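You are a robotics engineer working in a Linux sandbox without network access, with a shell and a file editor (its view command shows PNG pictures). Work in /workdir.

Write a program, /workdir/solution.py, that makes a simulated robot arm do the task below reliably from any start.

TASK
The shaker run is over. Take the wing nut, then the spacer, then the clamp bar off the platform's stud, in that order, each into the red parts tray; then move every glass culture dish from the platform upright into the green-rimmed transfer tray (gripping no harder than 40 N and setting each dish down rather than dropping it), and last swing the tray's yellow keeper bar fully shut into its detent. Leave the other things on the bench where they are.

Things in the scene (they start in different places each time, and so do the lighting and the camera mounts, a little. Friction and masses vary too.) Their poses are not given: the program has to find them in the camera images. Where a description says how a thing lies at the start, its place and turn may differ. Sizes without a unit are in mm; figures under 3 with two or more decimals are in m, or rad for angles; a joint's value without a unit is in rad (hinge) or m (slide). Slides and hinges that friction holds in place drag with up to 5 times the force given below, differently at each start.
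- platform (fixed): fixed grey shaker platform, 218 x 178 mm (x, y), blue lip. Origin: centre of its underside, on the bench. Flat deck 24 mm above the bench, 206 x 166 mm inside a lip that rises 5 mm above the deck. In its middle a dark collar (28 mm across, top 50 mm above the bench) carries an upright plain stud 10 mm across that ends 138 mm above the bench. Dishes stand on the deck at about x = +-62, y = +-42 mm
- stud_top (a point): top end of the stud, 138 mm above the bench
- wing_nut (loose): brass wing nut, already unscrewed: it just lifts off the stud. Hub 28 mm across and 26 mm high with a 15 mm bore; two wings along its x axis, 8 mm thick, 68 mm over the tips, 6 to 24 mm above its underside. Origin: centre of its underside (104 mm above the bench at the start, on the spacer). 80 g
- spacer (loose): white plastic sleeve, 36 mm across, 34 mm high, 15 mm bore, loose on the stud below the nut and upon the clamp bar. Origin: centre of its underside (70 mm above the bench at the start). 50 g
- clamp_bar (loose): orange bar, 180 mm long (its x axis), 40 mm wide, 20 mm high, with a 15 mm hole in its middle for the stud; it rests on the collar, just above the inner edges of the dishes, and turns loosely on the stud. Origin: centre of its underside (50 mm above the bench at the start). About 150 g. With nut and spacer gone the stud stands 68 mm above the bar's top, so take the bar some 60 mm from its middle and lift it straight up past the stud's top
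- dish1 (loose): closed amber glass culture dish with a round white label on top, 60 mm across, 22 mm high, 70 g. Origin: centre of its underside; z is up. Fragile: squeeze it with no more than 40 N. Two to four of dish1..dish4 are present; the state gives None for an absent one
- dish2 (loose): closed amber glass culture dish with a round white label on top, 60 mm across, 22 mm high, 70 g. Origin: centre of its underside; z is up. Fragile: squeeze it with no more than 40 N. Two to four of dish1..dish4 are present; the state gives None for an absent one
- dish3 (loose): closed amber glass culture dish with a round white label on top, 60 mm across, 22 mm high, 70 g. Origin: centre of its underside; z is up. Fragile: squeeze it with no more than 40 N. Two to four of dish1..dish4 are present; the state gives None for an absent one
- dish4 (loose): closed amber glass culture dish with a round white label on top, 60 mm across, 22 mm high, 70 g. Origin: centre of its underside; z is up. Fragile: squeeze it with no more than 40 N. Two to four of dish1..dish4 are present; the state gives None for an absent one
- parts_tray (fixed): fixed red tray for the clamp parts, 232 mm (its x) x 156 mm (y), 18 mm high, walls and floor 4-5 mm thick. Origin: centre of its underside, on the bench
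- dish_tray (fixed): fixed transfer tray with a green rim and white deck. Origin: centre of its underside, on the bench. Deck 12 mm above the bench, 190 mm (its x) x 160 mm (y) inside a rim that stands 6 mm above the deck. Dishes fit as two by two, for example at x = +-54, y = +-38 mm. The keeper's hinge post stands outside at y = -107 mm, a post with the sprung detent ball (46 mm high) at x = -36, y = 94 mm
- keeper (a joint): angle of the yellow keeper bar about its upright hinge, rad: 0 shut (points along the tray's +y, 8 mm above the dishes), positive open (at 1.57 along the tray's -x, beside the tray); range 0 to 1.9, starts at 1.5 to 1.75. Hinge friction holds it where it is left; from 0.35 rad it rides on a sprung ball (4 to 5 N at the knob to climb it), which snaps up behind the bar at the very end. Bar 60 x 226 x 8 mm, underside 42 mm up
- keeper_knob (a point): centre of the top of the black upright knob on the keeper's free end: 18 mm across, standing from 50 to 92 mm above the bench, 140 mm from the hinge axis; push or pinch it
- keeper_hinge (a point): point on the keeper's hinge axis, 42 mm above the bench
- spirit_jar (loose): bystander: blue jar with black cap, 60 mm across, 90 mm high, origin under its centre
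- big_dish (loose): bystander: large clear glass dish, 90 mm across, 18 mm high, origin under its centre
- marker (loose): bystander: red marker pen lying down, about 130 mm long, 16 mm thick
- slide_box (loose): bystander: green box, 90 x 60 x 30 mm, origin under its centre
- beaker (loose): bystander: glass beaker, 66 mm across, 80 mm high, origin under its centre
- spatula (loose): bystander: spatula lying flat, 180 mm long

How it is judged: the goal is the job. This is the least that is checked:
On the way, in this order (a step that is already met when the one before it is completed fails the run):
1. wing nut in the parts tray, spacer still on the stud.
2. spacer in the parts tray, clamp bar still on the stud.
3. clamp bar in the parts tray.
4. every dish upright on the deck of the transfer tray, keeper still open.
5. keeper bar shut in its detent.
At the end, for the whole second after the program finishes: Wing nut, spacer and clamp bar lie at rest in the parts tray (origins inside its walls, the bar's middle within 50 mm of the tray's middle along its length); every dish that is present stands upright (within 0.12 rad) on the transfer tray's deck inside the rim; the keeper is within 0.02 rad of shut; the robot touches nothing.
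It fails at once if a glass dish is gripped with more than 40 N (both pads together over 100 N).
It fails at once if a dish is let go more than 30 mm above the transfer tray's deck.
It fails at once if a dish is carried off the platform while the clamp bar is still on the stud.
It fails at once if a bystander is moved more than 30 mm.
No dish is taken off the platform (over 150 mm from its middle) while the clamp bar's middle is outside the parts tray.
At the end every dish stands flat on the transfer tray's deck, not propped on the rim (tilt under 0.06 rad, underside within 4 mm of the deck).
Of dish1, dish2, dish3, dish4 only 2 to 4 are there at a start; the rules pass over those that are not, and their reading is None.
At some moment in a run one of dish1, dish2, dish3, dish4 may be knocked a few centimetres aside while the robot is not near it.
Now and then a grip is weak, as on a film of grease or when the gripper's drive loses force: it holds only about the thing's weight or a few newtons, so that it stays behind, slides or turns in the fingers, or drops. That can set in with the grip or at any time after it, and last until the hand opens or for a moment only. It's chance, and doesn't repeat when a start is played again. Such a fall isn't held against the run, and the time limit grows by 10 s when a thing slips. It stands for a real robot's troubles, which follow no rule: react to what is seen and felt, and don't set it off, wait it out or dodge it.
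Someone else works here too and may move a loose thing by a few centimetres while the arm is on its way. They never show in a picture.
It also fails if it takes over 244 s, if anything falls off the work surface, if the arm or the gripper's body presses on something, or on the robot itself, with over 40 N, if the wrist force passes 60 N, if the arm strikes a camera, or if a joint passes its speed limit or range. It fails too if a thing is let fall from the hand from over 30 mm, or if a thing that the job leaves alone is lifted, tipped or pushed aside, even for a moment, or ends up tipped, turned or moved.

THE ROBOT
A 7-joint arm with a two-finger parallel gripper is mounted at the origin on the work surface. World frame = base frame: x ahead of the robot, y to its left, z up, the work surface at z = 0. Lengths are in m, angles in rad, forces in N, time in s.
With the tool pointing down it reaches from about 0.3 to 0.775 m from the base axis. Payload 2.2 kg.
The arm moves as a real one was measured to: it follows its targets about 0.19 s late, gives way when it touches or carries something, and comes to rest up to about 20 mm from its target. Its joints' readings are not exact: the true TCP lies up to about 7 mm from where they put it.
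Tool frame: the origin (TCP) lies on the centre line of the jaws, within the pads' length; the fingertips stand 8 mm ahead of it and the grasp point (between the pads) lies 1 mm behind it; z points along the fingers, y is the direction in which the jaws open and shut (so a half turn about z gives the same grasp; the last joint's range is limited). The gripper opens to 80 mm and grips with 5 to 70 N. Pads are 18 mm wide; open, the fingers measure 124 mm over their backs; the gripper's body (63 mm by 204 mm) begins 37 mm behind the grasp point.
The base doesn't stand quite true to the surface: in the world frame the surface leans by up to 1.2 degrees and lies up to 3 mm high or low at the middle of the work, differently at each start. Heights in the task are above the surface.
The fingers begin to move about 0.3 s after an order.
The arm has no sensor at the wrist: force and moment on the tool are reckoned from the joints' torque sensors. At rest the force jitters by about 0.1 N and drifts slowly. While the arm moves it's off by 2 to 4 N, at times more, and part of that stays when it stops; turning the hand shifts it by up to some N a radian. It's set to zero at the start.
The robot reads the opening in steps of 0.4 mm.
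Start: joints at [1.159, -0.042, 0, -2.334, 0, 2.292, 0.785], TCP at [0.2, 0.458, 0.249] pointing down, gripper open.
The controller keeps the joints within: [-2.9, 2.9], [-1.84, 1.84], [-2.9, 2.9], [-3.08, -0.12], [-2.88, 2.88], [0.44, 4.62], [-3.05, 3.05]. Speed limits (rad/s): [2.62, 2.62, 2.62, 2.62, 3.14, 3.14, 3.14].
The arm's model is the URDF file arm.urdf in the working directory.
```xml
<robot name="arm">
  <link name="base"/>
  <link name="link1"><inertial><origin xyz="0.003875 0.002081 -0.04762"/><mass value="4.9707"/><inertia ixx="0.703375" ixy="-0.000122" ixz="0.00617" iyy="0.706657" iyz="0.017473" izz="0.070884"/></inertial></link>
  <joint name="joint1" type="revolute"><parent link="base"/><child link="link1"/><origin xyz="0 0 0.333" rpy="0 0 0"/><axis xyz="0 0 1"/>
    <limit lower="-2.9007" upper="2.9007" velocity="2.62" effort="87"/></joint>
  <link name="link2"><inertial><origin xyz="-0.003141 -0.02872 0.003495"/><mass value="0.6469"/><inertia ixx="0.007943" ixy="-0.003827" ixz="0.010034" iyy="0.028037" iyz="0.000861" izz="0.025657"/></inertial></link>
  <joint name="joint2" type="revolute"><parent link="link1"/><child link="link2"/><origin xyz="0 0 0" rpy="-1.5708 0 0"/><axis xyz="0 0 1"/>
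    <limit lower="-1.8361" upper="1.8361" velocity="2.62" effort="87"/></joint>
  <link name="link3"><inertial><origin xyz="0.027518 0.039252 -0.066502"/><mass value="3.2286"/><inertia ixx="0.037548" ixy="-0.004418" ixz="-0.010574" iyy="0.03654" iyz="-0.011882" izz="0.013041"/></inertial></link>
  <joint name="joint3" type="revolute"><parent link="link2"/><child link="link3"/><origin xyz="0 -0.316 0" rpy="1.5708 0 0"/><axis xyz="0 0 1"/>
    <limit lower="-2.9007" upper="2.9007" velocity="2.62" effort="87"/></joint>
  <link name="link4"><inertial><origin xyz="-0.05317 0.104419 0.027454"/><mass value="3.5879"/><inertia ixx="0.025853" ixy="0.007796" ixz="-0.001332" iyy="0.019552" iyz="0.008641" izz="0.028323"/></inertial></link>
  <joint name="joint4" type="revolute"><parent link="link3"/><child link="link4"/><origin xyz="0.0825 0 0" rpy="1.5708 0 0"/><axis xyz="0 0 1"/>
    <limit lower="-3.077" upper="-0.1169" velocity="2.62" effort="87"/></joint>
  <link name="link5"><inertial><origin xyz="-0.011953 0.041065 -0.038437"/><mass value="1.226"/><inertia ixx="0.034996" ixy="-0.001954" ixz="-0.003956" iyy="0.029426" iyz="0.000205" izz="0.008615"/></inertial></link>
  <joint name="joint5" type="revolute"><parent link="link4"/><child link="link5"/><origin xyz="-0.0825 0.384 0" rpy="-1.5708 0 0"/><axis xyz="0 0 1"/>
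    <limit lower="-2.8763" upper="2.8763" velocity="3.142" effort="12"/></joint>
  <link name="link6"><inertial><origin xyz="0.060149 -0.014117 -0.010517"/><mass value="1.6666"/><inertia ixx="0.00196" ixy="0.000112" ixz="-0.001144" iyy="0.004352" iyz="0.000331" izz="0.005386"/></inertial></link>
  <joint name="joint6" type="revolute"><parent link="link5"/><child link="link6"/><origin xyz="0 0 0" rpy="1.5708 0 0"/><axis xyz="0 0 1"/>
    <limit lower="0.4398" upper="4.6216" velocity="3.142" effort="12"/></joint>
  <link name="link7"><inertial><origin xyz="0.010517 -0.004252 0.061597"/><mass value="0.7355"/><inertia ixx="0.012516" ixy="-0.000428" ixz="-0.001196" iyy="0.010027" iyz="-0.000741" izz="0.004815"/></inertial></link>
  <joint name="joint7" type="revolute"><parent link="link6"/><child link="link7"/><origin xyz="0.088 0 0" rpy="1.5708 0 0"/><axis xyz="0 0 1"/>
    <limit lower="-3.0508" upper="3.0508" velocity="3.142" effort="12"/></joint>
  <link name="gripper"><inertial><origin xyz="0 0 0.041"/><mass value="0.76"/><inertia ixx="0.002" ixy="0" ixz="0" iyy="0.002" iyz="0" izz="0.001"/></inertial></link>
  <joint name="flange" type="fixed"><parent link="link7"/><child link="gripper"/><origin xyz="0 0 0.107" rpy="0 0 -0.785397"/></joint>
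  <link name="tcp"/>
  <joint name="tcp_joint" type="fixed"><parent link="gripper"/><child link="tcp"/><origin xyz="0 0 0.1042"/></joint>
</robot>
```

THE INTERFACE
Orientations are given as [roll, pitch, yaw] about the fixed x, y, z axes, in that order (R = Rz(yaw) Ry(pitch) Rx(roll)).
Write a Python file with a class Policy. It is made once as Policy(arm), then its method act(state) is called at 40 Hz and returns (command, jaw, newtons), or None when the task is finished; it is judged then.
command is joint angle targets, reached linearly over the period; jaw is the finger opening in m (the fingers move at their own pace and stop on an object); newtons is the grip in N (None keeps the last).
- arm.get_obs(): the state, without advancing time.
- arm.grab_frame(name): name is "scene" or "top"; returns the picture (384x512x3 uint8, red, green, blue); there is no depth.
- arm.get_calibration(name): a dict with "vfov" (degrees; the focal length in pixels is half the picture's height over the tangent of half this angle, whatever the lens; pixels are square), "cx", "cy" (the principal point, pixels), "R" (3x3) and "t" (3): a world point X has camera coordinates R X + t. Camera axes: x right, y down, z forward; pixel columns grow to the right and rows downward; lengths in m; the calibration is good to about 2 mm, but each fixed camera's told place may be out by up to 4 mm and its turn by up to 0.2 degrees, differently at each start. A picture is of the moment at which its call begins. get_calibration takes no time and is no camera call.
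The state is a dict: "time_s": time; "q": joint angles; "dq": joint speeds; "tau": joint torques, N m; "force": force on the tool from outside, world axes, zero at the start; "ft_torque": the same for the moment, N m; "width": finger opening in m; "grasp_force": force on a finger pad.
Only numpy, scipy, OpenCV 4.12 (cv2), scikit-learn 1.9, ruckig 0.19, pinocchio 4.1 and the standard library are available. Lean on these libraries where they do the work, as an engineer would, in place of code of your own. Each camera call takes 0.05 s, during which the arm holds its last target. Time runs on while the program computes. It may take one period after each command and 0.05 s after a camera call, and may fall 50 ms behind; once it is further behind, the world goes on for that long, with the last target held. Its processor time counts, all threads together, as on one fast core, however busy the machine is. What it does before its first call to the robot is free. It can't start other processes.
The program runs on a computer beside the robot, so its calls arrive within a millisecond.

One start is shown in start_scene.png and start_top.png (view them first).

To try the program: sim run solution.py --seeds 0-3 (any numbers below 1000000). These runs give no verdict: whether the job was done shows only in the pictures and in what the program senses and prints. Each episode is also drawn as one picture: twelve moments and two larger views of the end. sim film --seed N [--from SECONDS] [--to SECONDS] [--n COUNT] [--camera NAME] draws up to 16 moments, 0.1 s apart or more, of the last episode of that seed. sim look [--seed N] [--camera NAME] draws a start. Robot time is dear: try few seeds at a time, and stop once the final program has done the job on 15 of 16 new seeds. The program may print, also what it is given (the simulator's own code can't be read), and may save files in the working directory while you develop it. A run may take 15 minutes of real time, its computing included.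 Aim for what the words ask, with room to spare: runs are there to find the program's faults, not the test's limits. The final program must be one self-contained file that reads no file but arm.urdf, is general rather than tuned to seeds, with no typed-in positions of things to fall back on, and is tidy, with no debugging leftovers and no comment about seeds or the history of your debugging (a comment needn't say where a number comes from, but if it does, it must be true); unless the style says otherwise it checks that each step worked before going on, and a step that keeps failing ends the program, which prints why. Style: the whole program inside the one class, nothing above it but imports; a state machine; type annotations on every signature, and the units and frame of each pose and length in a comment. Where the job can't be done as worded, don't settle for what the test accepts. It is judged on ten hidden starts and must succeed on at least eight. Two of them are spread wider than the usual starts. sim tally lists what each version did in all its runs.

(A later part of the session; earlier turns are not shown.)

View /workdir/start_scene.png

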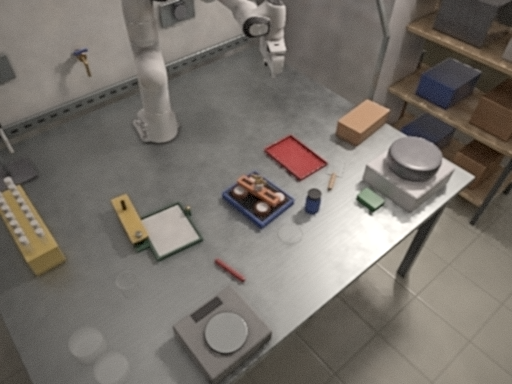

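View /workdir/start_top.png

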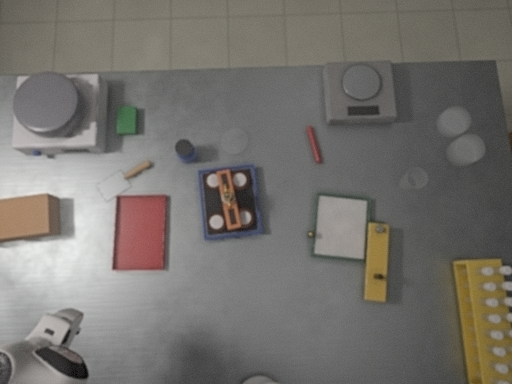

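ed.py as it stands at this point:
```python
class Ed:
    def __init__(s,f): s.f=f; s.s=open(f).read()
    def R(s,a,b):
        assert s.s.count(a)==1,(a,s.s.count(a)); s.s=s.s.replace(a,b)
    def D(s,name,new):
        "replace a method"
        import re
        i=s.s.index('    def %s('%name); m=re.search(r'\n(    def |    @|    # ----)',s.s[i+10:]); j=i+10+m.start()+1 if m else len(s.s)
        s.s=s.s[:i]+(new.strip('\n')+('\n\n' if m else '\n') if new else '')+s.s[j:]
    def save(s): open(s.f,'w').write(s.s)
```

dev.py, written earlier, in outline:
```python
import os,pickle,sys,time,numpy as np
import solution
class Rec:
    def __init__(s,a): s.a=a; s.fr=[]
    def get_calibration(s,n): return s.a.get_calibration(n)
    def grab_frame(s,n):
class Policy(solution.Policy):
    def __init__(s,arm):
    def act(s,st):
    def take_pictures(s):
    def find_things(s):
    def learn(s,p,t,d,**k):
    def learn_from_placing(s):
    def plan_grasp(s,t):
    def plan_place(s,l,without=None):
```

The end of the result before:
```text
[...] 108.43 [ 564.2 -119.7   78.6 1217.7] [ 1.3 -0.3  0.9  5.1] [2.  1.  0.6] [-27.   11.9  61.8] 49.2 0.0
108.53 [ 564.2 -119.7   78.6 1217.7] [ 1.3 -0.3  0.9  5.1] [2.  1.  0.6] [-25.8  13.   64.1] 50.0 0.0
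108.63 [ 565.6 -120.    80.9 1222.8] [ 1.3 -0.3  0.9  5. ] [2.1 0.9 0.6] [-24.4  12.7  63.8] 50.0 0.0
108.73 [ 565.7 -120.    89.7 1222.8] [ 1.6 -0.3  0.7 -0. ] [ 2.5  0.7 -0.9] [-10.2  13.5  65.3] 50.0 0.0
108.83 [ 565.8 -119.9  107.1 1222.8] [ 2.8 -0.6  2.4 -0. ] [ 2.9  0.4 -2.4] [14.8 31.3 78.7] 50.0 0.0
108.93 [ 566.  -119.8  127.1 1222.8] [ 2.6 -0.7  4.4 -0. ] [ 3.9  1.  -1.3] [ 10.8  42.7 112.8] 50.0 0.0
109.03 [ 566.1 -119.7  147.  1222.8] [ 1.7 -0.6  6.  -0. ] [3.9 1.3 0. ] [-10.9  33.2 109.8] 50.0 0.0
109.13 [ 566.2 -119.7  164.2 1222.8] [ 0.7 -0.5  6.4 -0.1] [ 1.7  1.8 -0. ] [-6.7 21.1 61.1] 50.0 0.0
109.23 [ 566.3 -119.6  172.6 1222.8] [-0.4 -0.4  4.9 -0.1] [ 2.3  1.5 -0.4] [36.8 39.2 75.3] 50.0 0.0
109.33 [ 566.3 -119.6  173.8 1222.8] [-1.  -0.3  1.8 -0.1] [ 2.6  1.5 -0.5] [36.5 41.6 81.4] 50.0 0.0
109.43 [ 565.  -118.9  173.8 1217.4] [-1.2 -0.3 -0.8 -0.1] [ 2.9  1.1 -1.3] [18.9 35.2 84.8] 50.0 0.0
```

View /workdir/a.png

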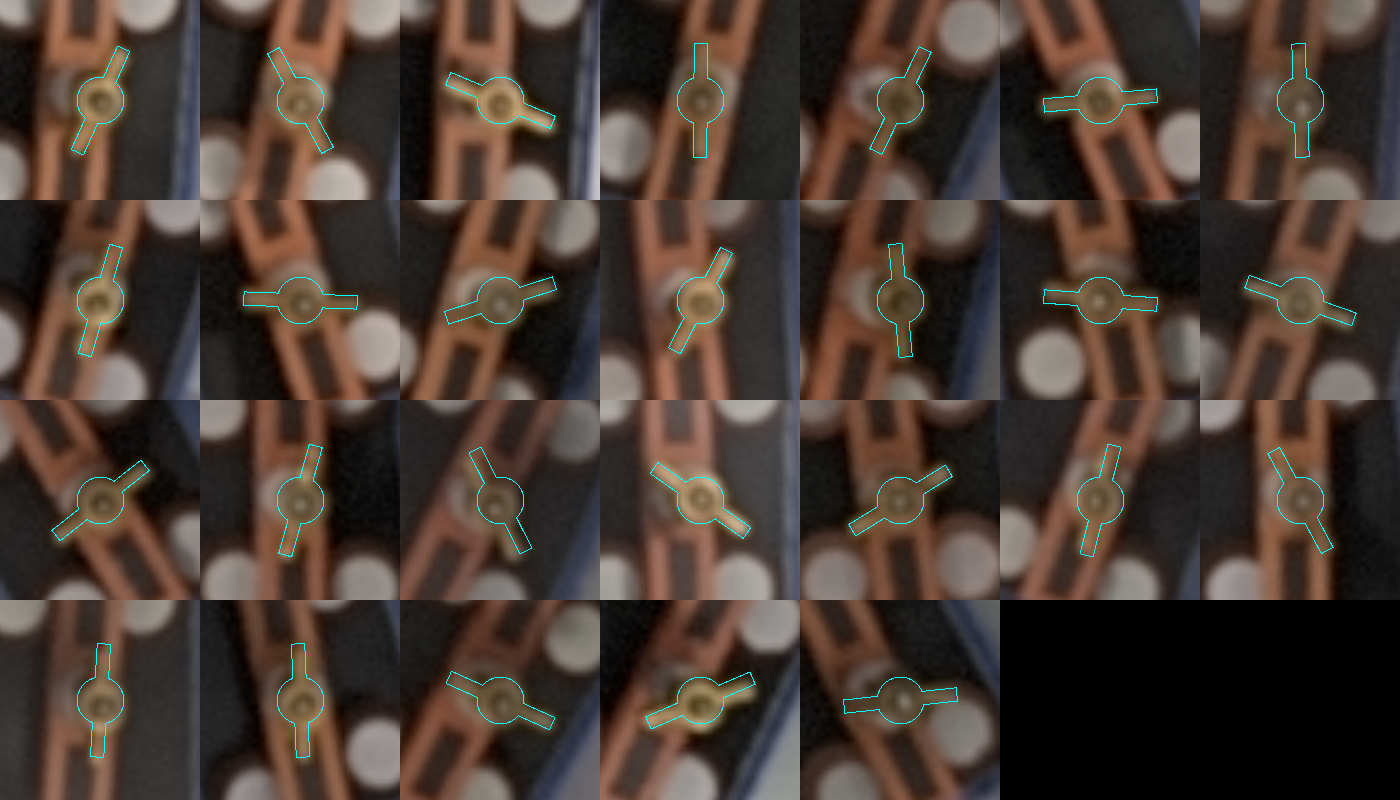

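```bash
cd /workdir && cat > e11.py <<'EOF'
from ed import Ed
e=Ed('solution.py')
e.R('''        if self.keeper_angle > 0.018:
''','''        if not self.keeper_is_shut():
''')
e.R('''        self.keeper_angle = 0.0
''','''        self.keeper_angle = 0.0  # rad
        self.stops_felt = 0  # how often the keeper has been pushed hard against its stop
''')
e.R('''        bias = self.bias.copy()
        yield from self.follow(self.arc(start, end, flip))
        self.bias = bias
''','''        bias, zero = self.bias.copy(), self.state["force"].copy()
        stopped = yield from self.follow(self.arc(start, end, flip))
        if end < 0 and (stopped or abs((self.state["force"] - zero) @ self.jaw_axis()) > 10.0):
            self.stops_felt += 1
        self.bias = bias
''')
e.R('''    def nominal_load(''','''    def keeper_is_shut(self) -> bool:
        """Whether the keeper is seen shut, or twice felt at its stop and seen shut to within
        the camera's error (rad)."""
        return self.keeper_angle < (0.018 if self.stops_felt < 2 else 0.04)

    def nominal_load(''')
e.R('''                lambda p: -weights @ self.sample(image, self.from_own(p, points), z), pose,
                method="Nelder-Mead", options={"initial_simplex": simplex, "xatol": 5e-4, "fatol": 1e-4}).x
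''','''                lambda p: -weights @ self.sample(image, self.from_own(p, points), z),
                pose, method="Nelder-Mead",
                options={"initial_simplex": simplex, "xatol": 5e-4, "fatol": 1e-4}).x
''')
e.save()
EOF
python3 e11.py; cat > kp.py <<'EOF'
import sys
sys.path.insert(0,'/workdir')
import dev
class Policy(dev.Policy):
    def look(s):
        yield from s.stand_clear(); s.take_pictures(); s.find_keeper()
        s.say('seen %.3f stops %d'%(s.keeper_angle,s.stops_felt))
        if s.keeper_angle<.1: s.keeper_angle=max(s.keeper_angle,.028)
        return "done" if s.keeper_is_shut() else s.begin("shutting the keeper","swing")
EOF
rm verbose verbose2; sim run kp.py --seeds 107,105 2>&1 || sim run kp.py --seeds 106-107
```

```text
seed 107: ran (38.54 s, 0.57 s of it while the program computed)
  peaks (forces smoothed over 0.04 s; joint_speed as a share of its limit): {'wrist_N': 25.62, 'joint_speed': 0.57}
  printed:
    [ 13.5 s] seen 1.544 stops 0
    [ 27.2 s] seen 0.017 stops 1
    [ 37.0 s] seen 0.018 stops 2
    [ 37.0 s] done: 2 dishes moved, keeper at 0.028 rad
    data/r22574564.pkl skew [ 0.   0.   0.   0.   0.   0.   2.9  1.2 -8.4]
seed 105: ran (39.41 s, 0.53 s of it while the program computed)
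  peaks (forces smoothed over 0.04 s; joint_speed as a share of its limit): {'wrist_N': 30.05, 'joint_speed': 0.54}; upsets: ['dish3 knocked at 25.3 s']
  printed:
    [ 14.1 s] seen 1.575 stops 0
    [ 28.2 s] seen 0.003 stops 1
    [ 37.9 s] seen 0.004 stops 2
    [ 37.9 s] done: 2 dishes moved, keeper at 0.028 rad
    data/r22574571.pkl skew [ 0.   0.   0.   0.   0.   0.   6.3  1.7 -2.3]
seed 105 drawn, picture: /workdir/pics/film_58_105.png
seed 107 drawn, picture: /workdir/pics/film_58_107.png
2 run
```

```bash
cd /workdir && md5sum solution.py && sim run solution.py --seeds 200-203
```

```text
5c20b789b5d84c328a655bb9f0aba942  solution.py
seed 200: ran (145.92 s, 6.52 s of it while the program computed)
  peaks (forces smoothed over 0.04 s; joint_speed as a share of its limit): {'wrist_N': 21.61, 'joint_speed': 0.61}
  printed:
    [144.0 s] done: 4 dishes moved, keeper at -0.006 rad
seed 201: ran (153.81 s, 7.06 s of it while the program computed)
  peaks (forces smoothed over 0.04 s; joint_speed as a share of its limit): {'wrist_N': 25.37, 'joint_speed': 0.68}; upsets: ['dish3 knocked at 9.4 s']
  printed:
    [116.4 s] dish 4: the grip is weak, gripping again
    [151.9 s] done: 4 dishes moved, keeper at 0.018 rad
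seed 202: ran (130.34 s, 5.24 s of it while the program computed)
  peaks (forces smoothed over 0.04 s; joint_speed as a share of its limit): {'wrist_N': 23.1, 'joint_speed': 0.66}; upsets: ['dish1 knocked at 45.8 s']
  printed:
    [128.4 s] done: 3 dishes moved, keeper at -0.003 rad
seed 203: ran (111.79 s, 4.14 s of it while the program computed)
  peaks (forces smoothed over 0.04 s; joint_speed as a share of its limit): {'wrist_N': 22.19, 'joint_speed': 0.71}; upsets: ['dish4 knocked at 12.8 s']
  printed:
    [109.8 s] done: 2 dishes moved, keeper at -0.003 rad
seed 200 drawn, picture: /workdir/pics/film_62_200.png
seed 201 drawn, picture: /workdir/pics/film_62_201.png
seed 202 drawn, picture: /workdir/pics/film_62_202.png
seed 203 drawn, picture: /workdir/pics/film_62_203.png
4 run
```

```bash
cd /workdir && cat > ends.py <<'EOF'
import sys,cv2,numpy as np
rows=[]
for f in sys.argv[1:]:
    im=cv2.imread('pics/'+f+'.png');a=cv2.resize(im[0:225,0:300][40:200,40:253],(400,300),interpolation=cv2.INTER_CUBIC)
    b=cv2.resize(im[800:1060,70:520],(519,300),interpolation=cv2.INTER_CUBIC);c=cv2.resize(im[800:1025,730:1030],(400,300),interpolation=cv2.INTER_CUBIC)
    r=np.hstack([a,b,c]);cv2.putText(r,f,(5,18),0,.6,(0,255,255),2);rows.append(r)
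cv2.imwrite('a.png',np.vstack(rows))
EOF
python3 ends.py film_62_200 film_62_201 film_62_202 film_62_203
```

View /workdir/a.png

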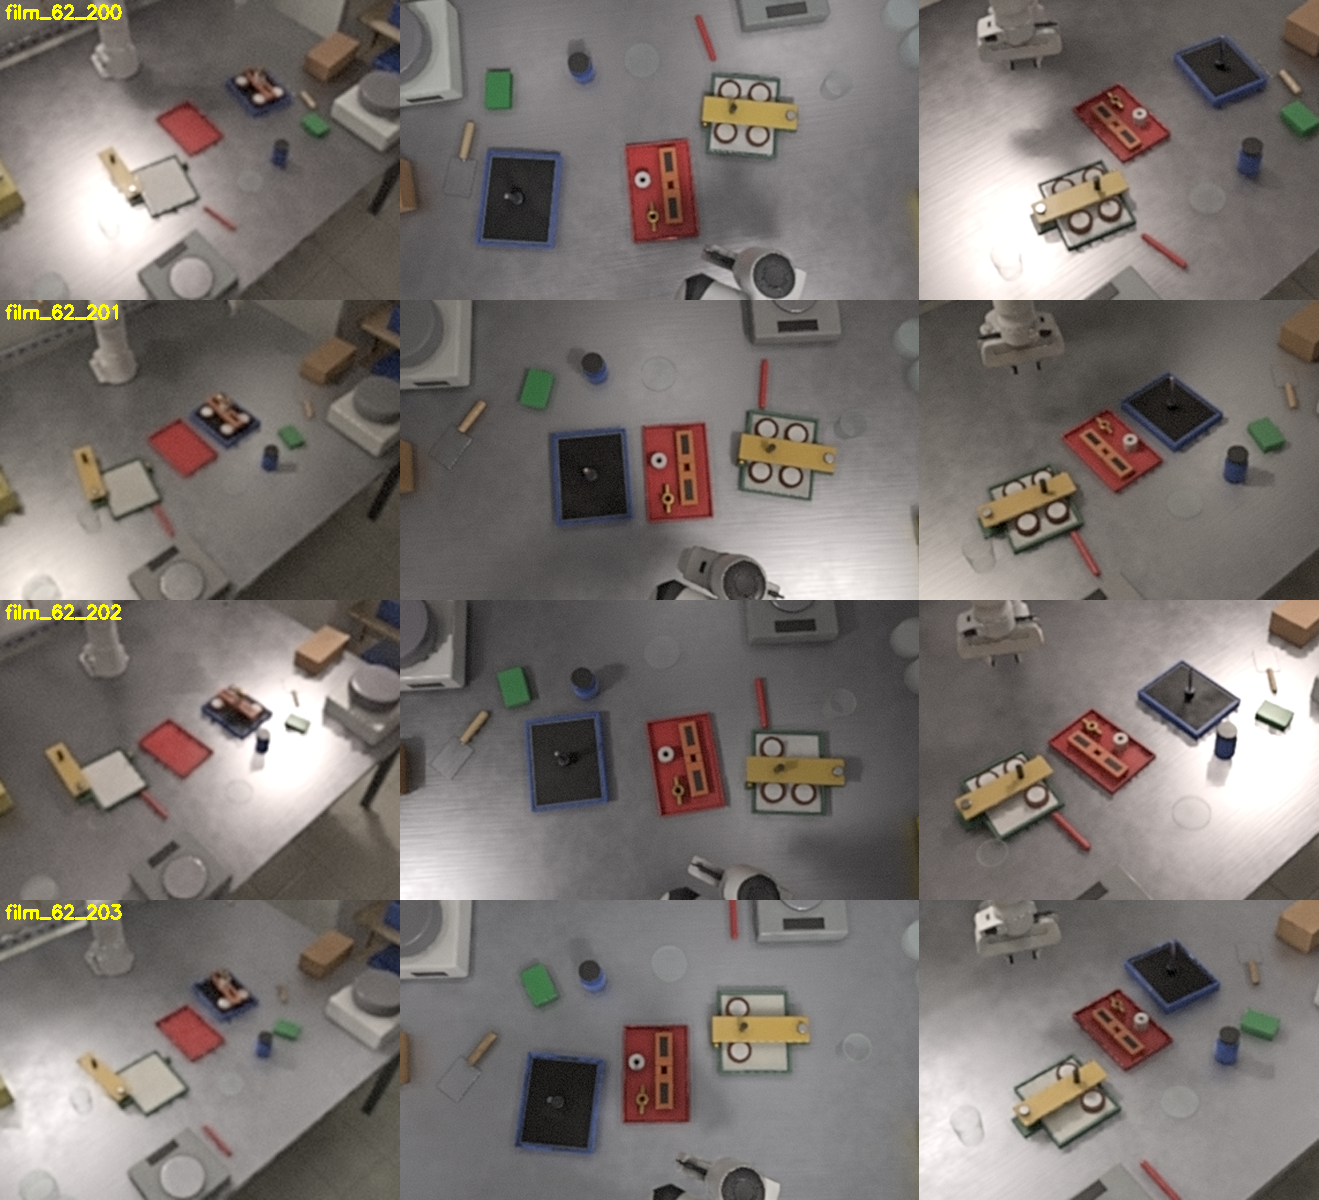

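```bash
cd /workdir && sim run solution.py --seeds 204-207 | tee o.txt; python3 ends.py $(grep -o 'film_[0-9_]*' o.txt)
```

View /workdir/a.png

```text
seed 204: ran (114.97 s, 4.2 s of it while the program computed)
  peaks (forces smoothed over 0.04 s; joint_speed as a share of its limit): {'wrist_N': 26.21, 'joint_speed': 0.72}; upsets: ['dish1 knocked at 21.7 s']
  printed:
    [113.0 s] done: 2 dishes moved, keeper at 0.003 rad
seed 205: ran (140.42 s, 6.62 s of it while the program computed)
  peaks (forces smoothed over 0.04 s; joint_speed as a share of its limit): {'wrist_N': 18.6, 'joint_speed': 0.65}; upsets: ['dish1 knocked at 11.7 s']
  printed:
    [138.4 s] done: 4 dishes moved, keeper at -0.002 rad
seed 206: ran (128.73 s, 5.36 s of it while the program computed)
  peaks (forces smoothed over 0.04 s; joint_speed as a share of its limit): {'wrist_N': 25.31, 'joint_speed': 0.63}; upsets: ['dish2 knocked at 52.0 s']
  printed:
    [126.8 s] done: 3 dishes moved, keeper at 0.005 rad
seed 207: ran (111.52 s, 4.19 s of it while the program computed)
  peaks (forces smoothed over 0.04 s; joint_speed as a share of its limit): {'wrist_N': 22.9, 'joint_speed': 0.58}; upsets: ['dish2 knocked at 45.8 s']
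  printed:
    [109.6 s] done: 2 dishes moved, keeper at -0.004 rad
seed 204 drawn, picture: /workdir/pics/film_66_204.png
seed 205 drawn, picture: /workdir/pics/film_66_205.png
seed 206 drawn, picture: /workdir/pics/film_66_206.png
seed 207 drawn, picture: /workdir/pics/film_66_207.png
4 run
```

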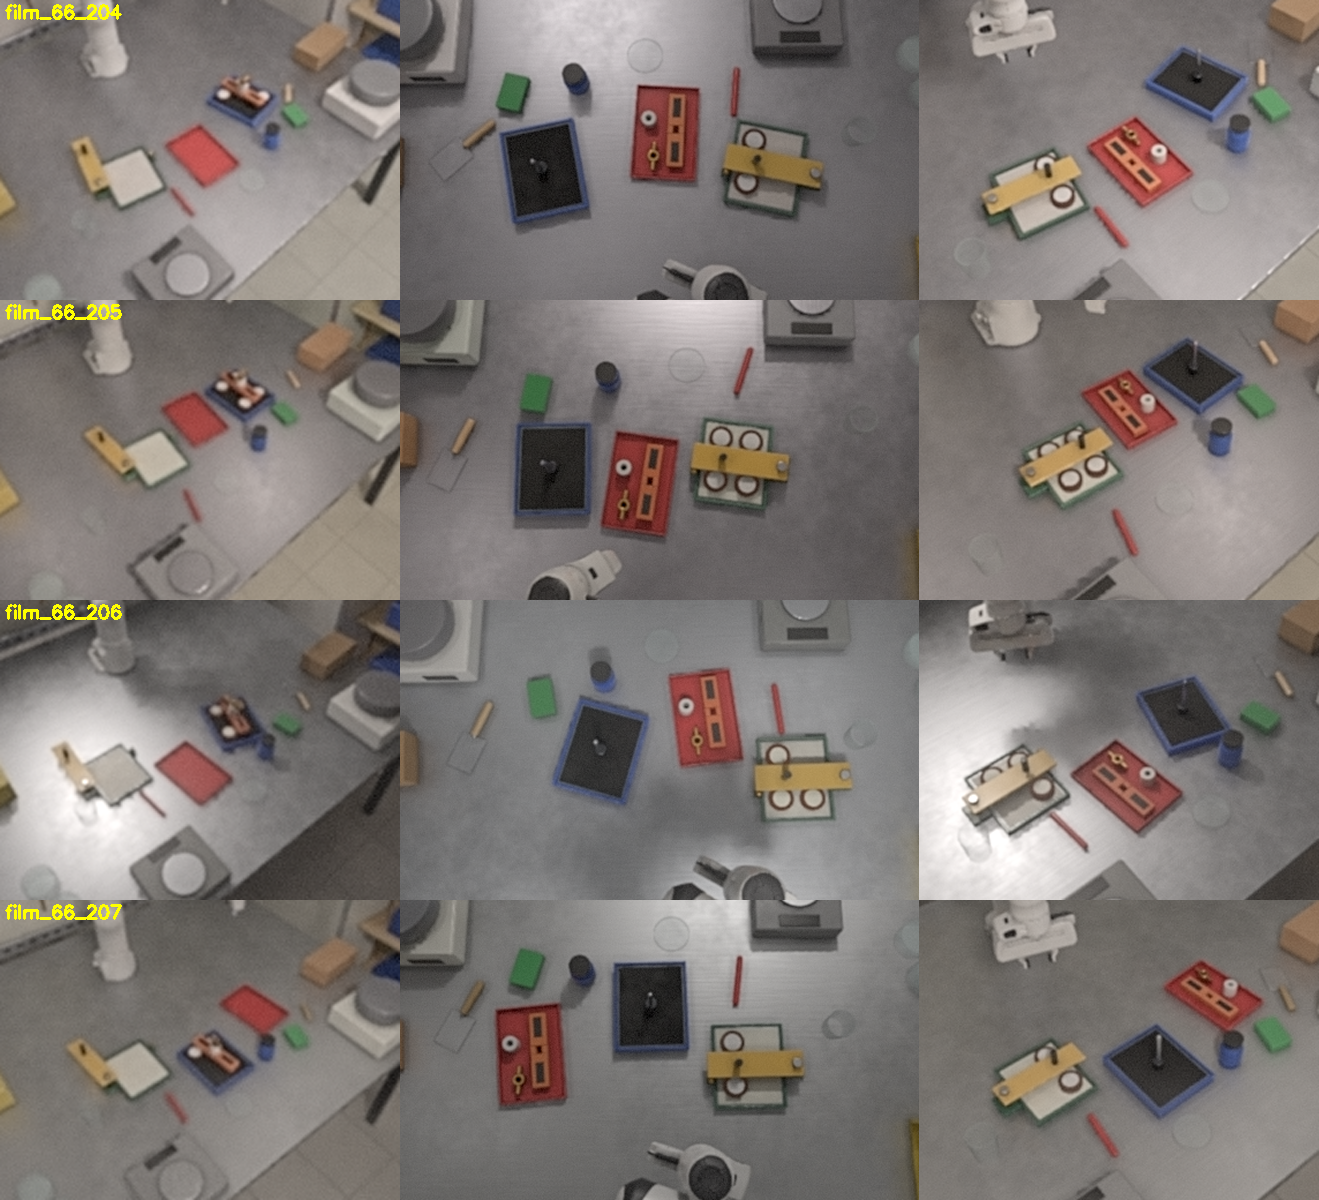

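```bash
cd /workdir && sim run solution.py --seeds 208-211 | tee o.txt; python3 ends.py $(grep -o 'film_[0-9_]*' o.txt)
```

View /workdir/a.png

```text
seed 208: ran (134.46 s, 5.13 s of it while the program computed)
  peaks (forces smoothed over 0.04 s; joint_speed as a share of its limit): {'wrist_N': 25.47, 'joint_speed': 0.71}; upsets: ['dish2 knocked at 27.2 s']
  printed:
    [106.7 s] dish 3: the grip is weak, gripping again
    [132.5 s] done: 3 dishes moved, keeper at 0.003 rad
seed 209: ran (110.77 s, 4.14 s of it while the program computed)
  peaks (forces smoothed over 0.04 s; joint_speed as a share of its limit): {'wrist_N': 19.41, 'joint_speed': 0.55}
  printed:
    [108.8 s] done: 2 dishes moved, keeper at 0.000 rad
seed 210: ran (111.83 s, 4.11 s of it while the program computed)
  peaks (forces smoothed over 0.04 s; joint_speed as a share of its limit): {'wrist_N': 26.3, 'joint_speed': 0.6}; upsets: ['dish1 knocked at 45.3 s']
  printed:
    [109.9 s] done: 2 dishes moved, keeper at -0.009 rad
seed 211: ran (121.85 s, 5.38 s of it while the program computed)
  peaks (forces smoothed over 0.04 s; joint_speed as a share of its limit): {'wrist_N': 21.19, 'joint_speed': 0.69}; upsets: ['dish4 knocked at 24.4 s']
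  printed:
    [119.9 s] done: 3 dishes moved, keeper at -0.012 rad
seed 208 drawn, picture: /workdir/pics/film_70_208.png
seed 209 drawn, picture: /workdir/pics/film_70_209.png
seed 210 drawn, picture: /workdir/pics/film_70_210.png
seed 211 drawn, picture: /workdir/pics/film_70_211.png
4 run
```

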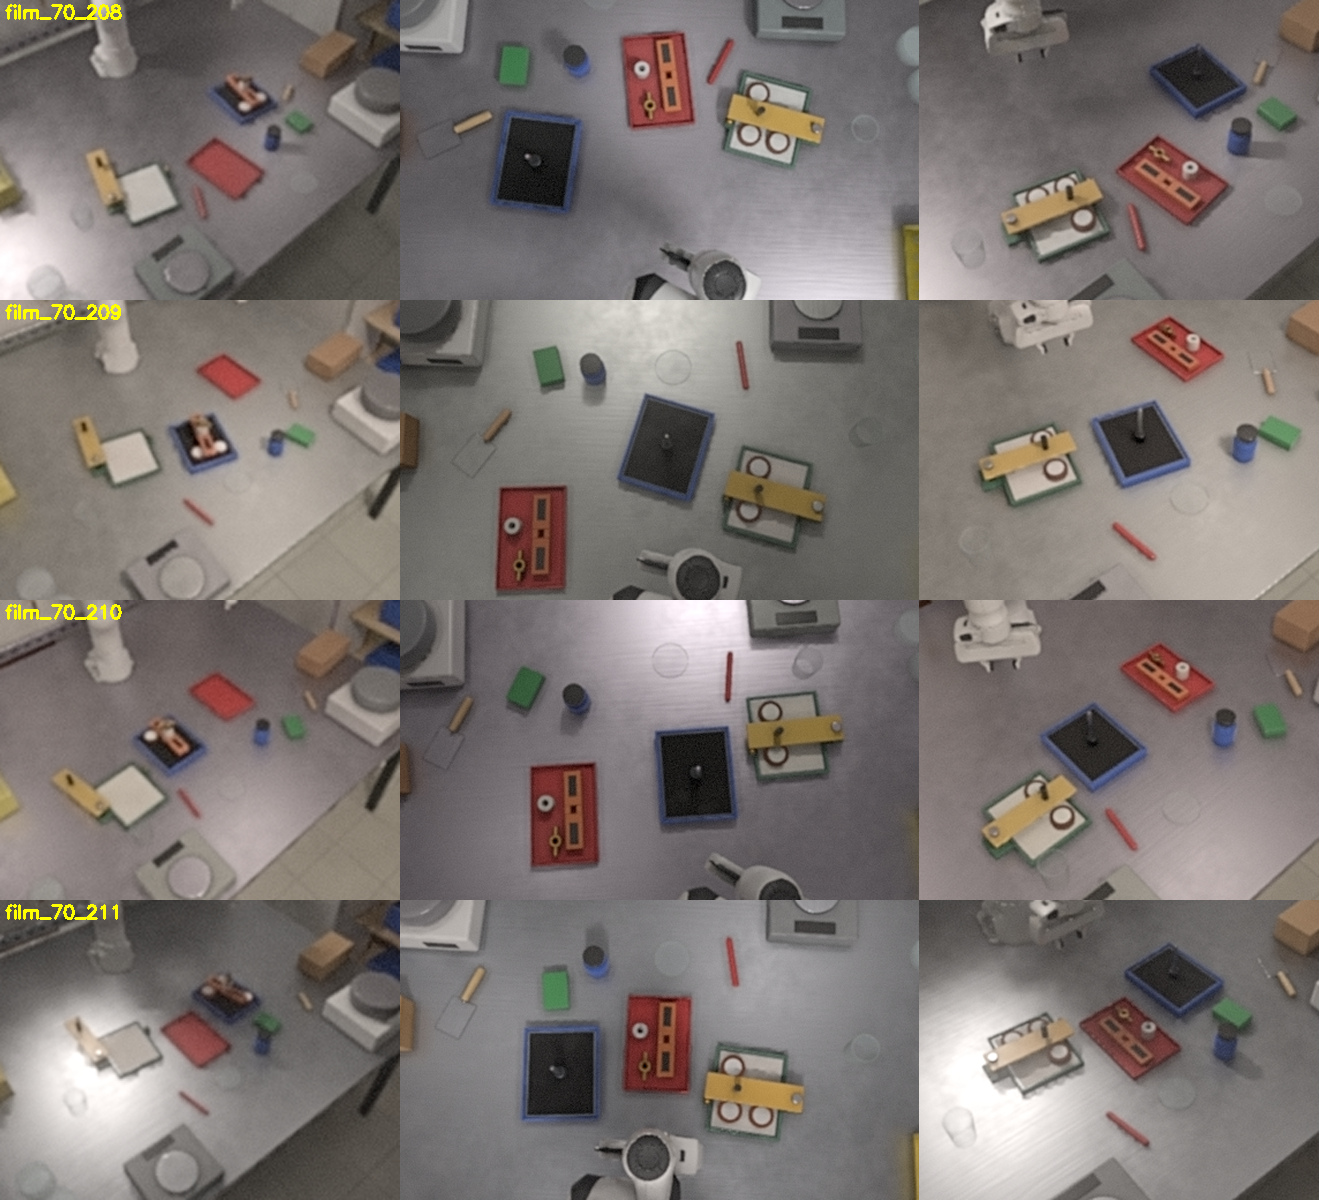

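```bash
cd /workdir && sim run solution.py --seeds 212-215 | tee o.txt; python3 ends.py $(grep -o 'film_[0-9_]*' o.txt); sim tally | tail -6; md5sum solution.py; grep -n -i "seed\|debug\|open(" solution.py
```

View /workdir/a.png

```text
seed 212: ran (149.58 s, 6.76 s of it while the program computed)
  peaks (forces smoothed over 0.04 s; joint_speed as a share of its limit): {'wrist_N': 23.41, 'joint_speed': 0.62}
  printed:
    [ 43.3 s] spacer: the grip is weak, gripping again
    [ 46.9 s] spacer: caught on something while lifting
    [147.6 s] done: 4 dishes moved, keeper at 0.000 rad
seed 213: ran (114.87 s, 4.09 s of it while the program computed)
  peaks (forces smoothed over 0.04 s; joint_speed as a share of its limit): {'wrist_N': 28.24, 'joint_speed': 0.63}
  printed:
    [ 42.7 s] spacer: the grip is weak, gripping again
    [112.9 s] done: 2 dishes moved, keeper at -0.000 rad
seed 214: ran (127.33 s, 5.28 s of it while the program computed)
  peaks (forces smoothed over 0.04 s; joint_speed as a share of its limit): {'wrist_N': 29.81, 'joint_speed': 0.53}; upsets: ['dish3 knocked at 21.0 s']
  printed:
    [125.4 s] done: 3 dishes moved, keeper at -0.007 rad
seed 215: ran (112.87 s, 4.25 s of it while the program computed)
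  peaks (forces smoothed over 0.04 s; joint_speed as a share of its limit): {'wrist_N': 16.74, 'joint_speed': 0.59}; upsets: ['dish1 knocked at 51.3 s']
  printed:
    [110.9 s] done: 2 dishes moved, keeper at -0.011 rad
seed 212 drawn, picture: /workdir/pics/film_74_212.png
seed 213 drawn, picture: /workdir/pics/film_74_213.png
seed 214 drawn, picture: /workdir/pics/film_74_214.png
seed 215 drawn, picture: /workdir/pics/film_74_215.png
4 run
version 10, drop.py: 4 runs, on seeds 12-15; peak wrist force 27 N, highest fall 112 mm, largest shift of a thing to be left alone 0 mm
version 11, solution.py: 8 runs, on seeds 100-107; peak wrist force 25 N, highest fall 11 mm, largest shift of a thing to be left alone 0 mm
version 12, dev105.py: 1 runs, on seeds 105; peak wrist force 14 N, highest fall 0 mm, largest shift of a thing to be left alone 0 mm
version 13, dev.py: 1 runs, on seeds 107; peak wrist force 24 N, highest fall 0 mm, largest shift of a thing to be left alone 0 mm
version 14, kp.py: 2 runs, on seeds 105,107; peak wrist force 30 N, highest fall 0 mm, largest shift of a thing to be left alone 0 mm
version 15, solution.py as it stands: 16 runs, on seeds 200-215; peak wrist force 30 N, highest fall 1 mm, largest shift of a thing to be left alone 0 mm
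5c20b789b5d84c328a655bb9f0aba942  solution.py
```

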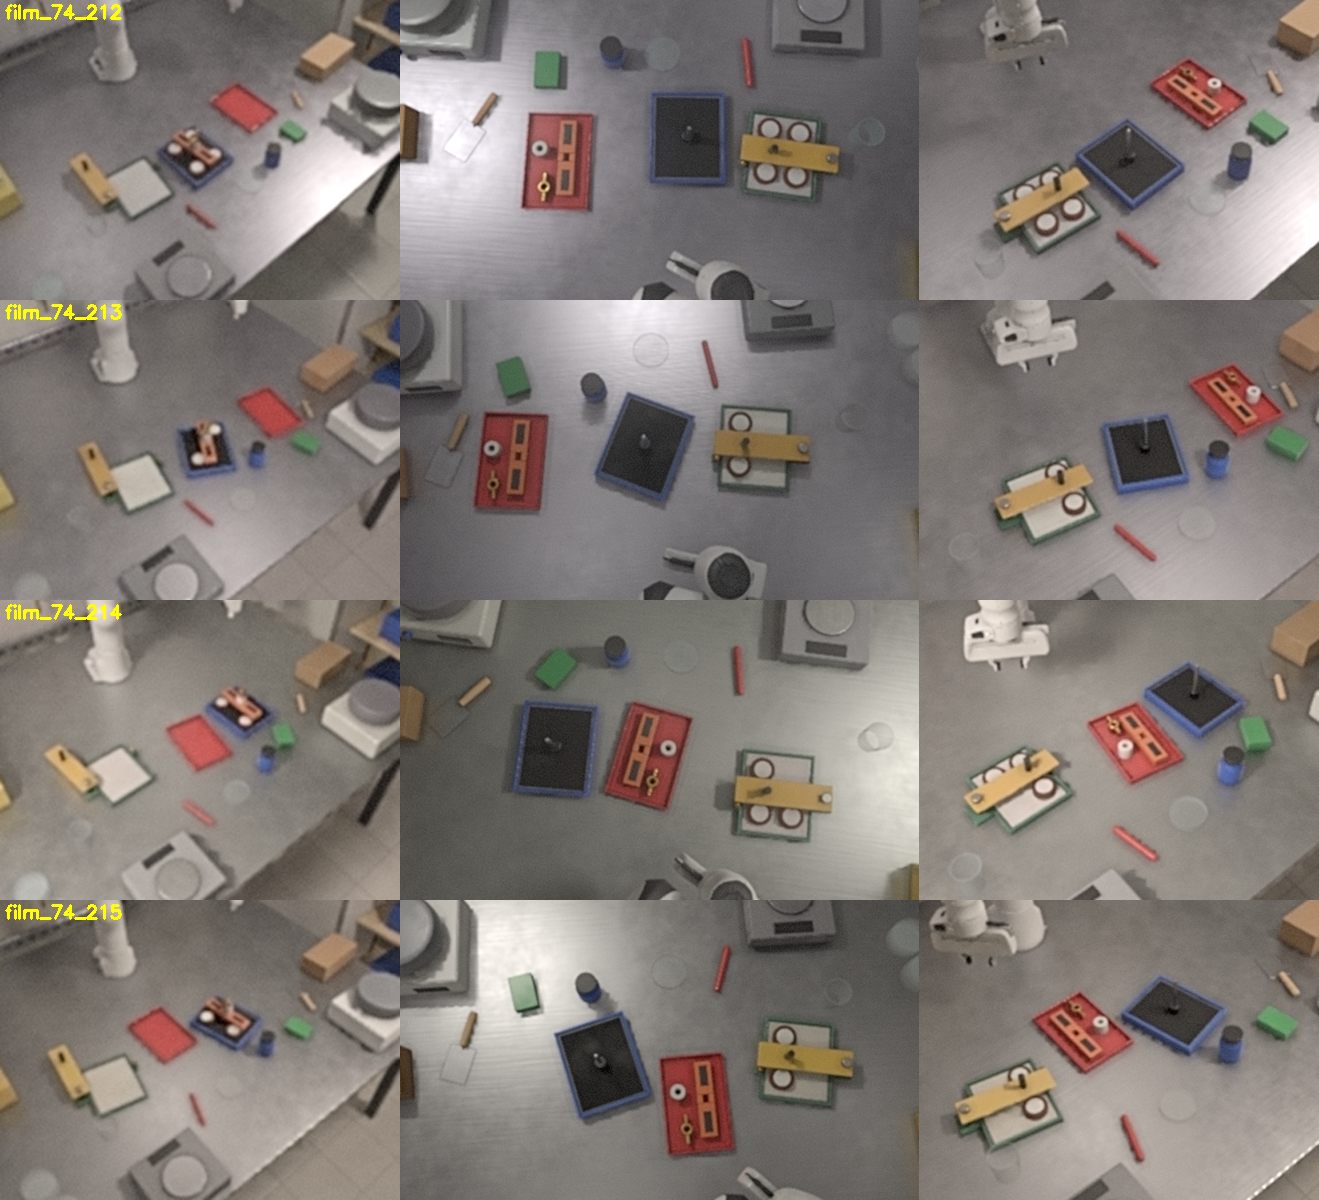

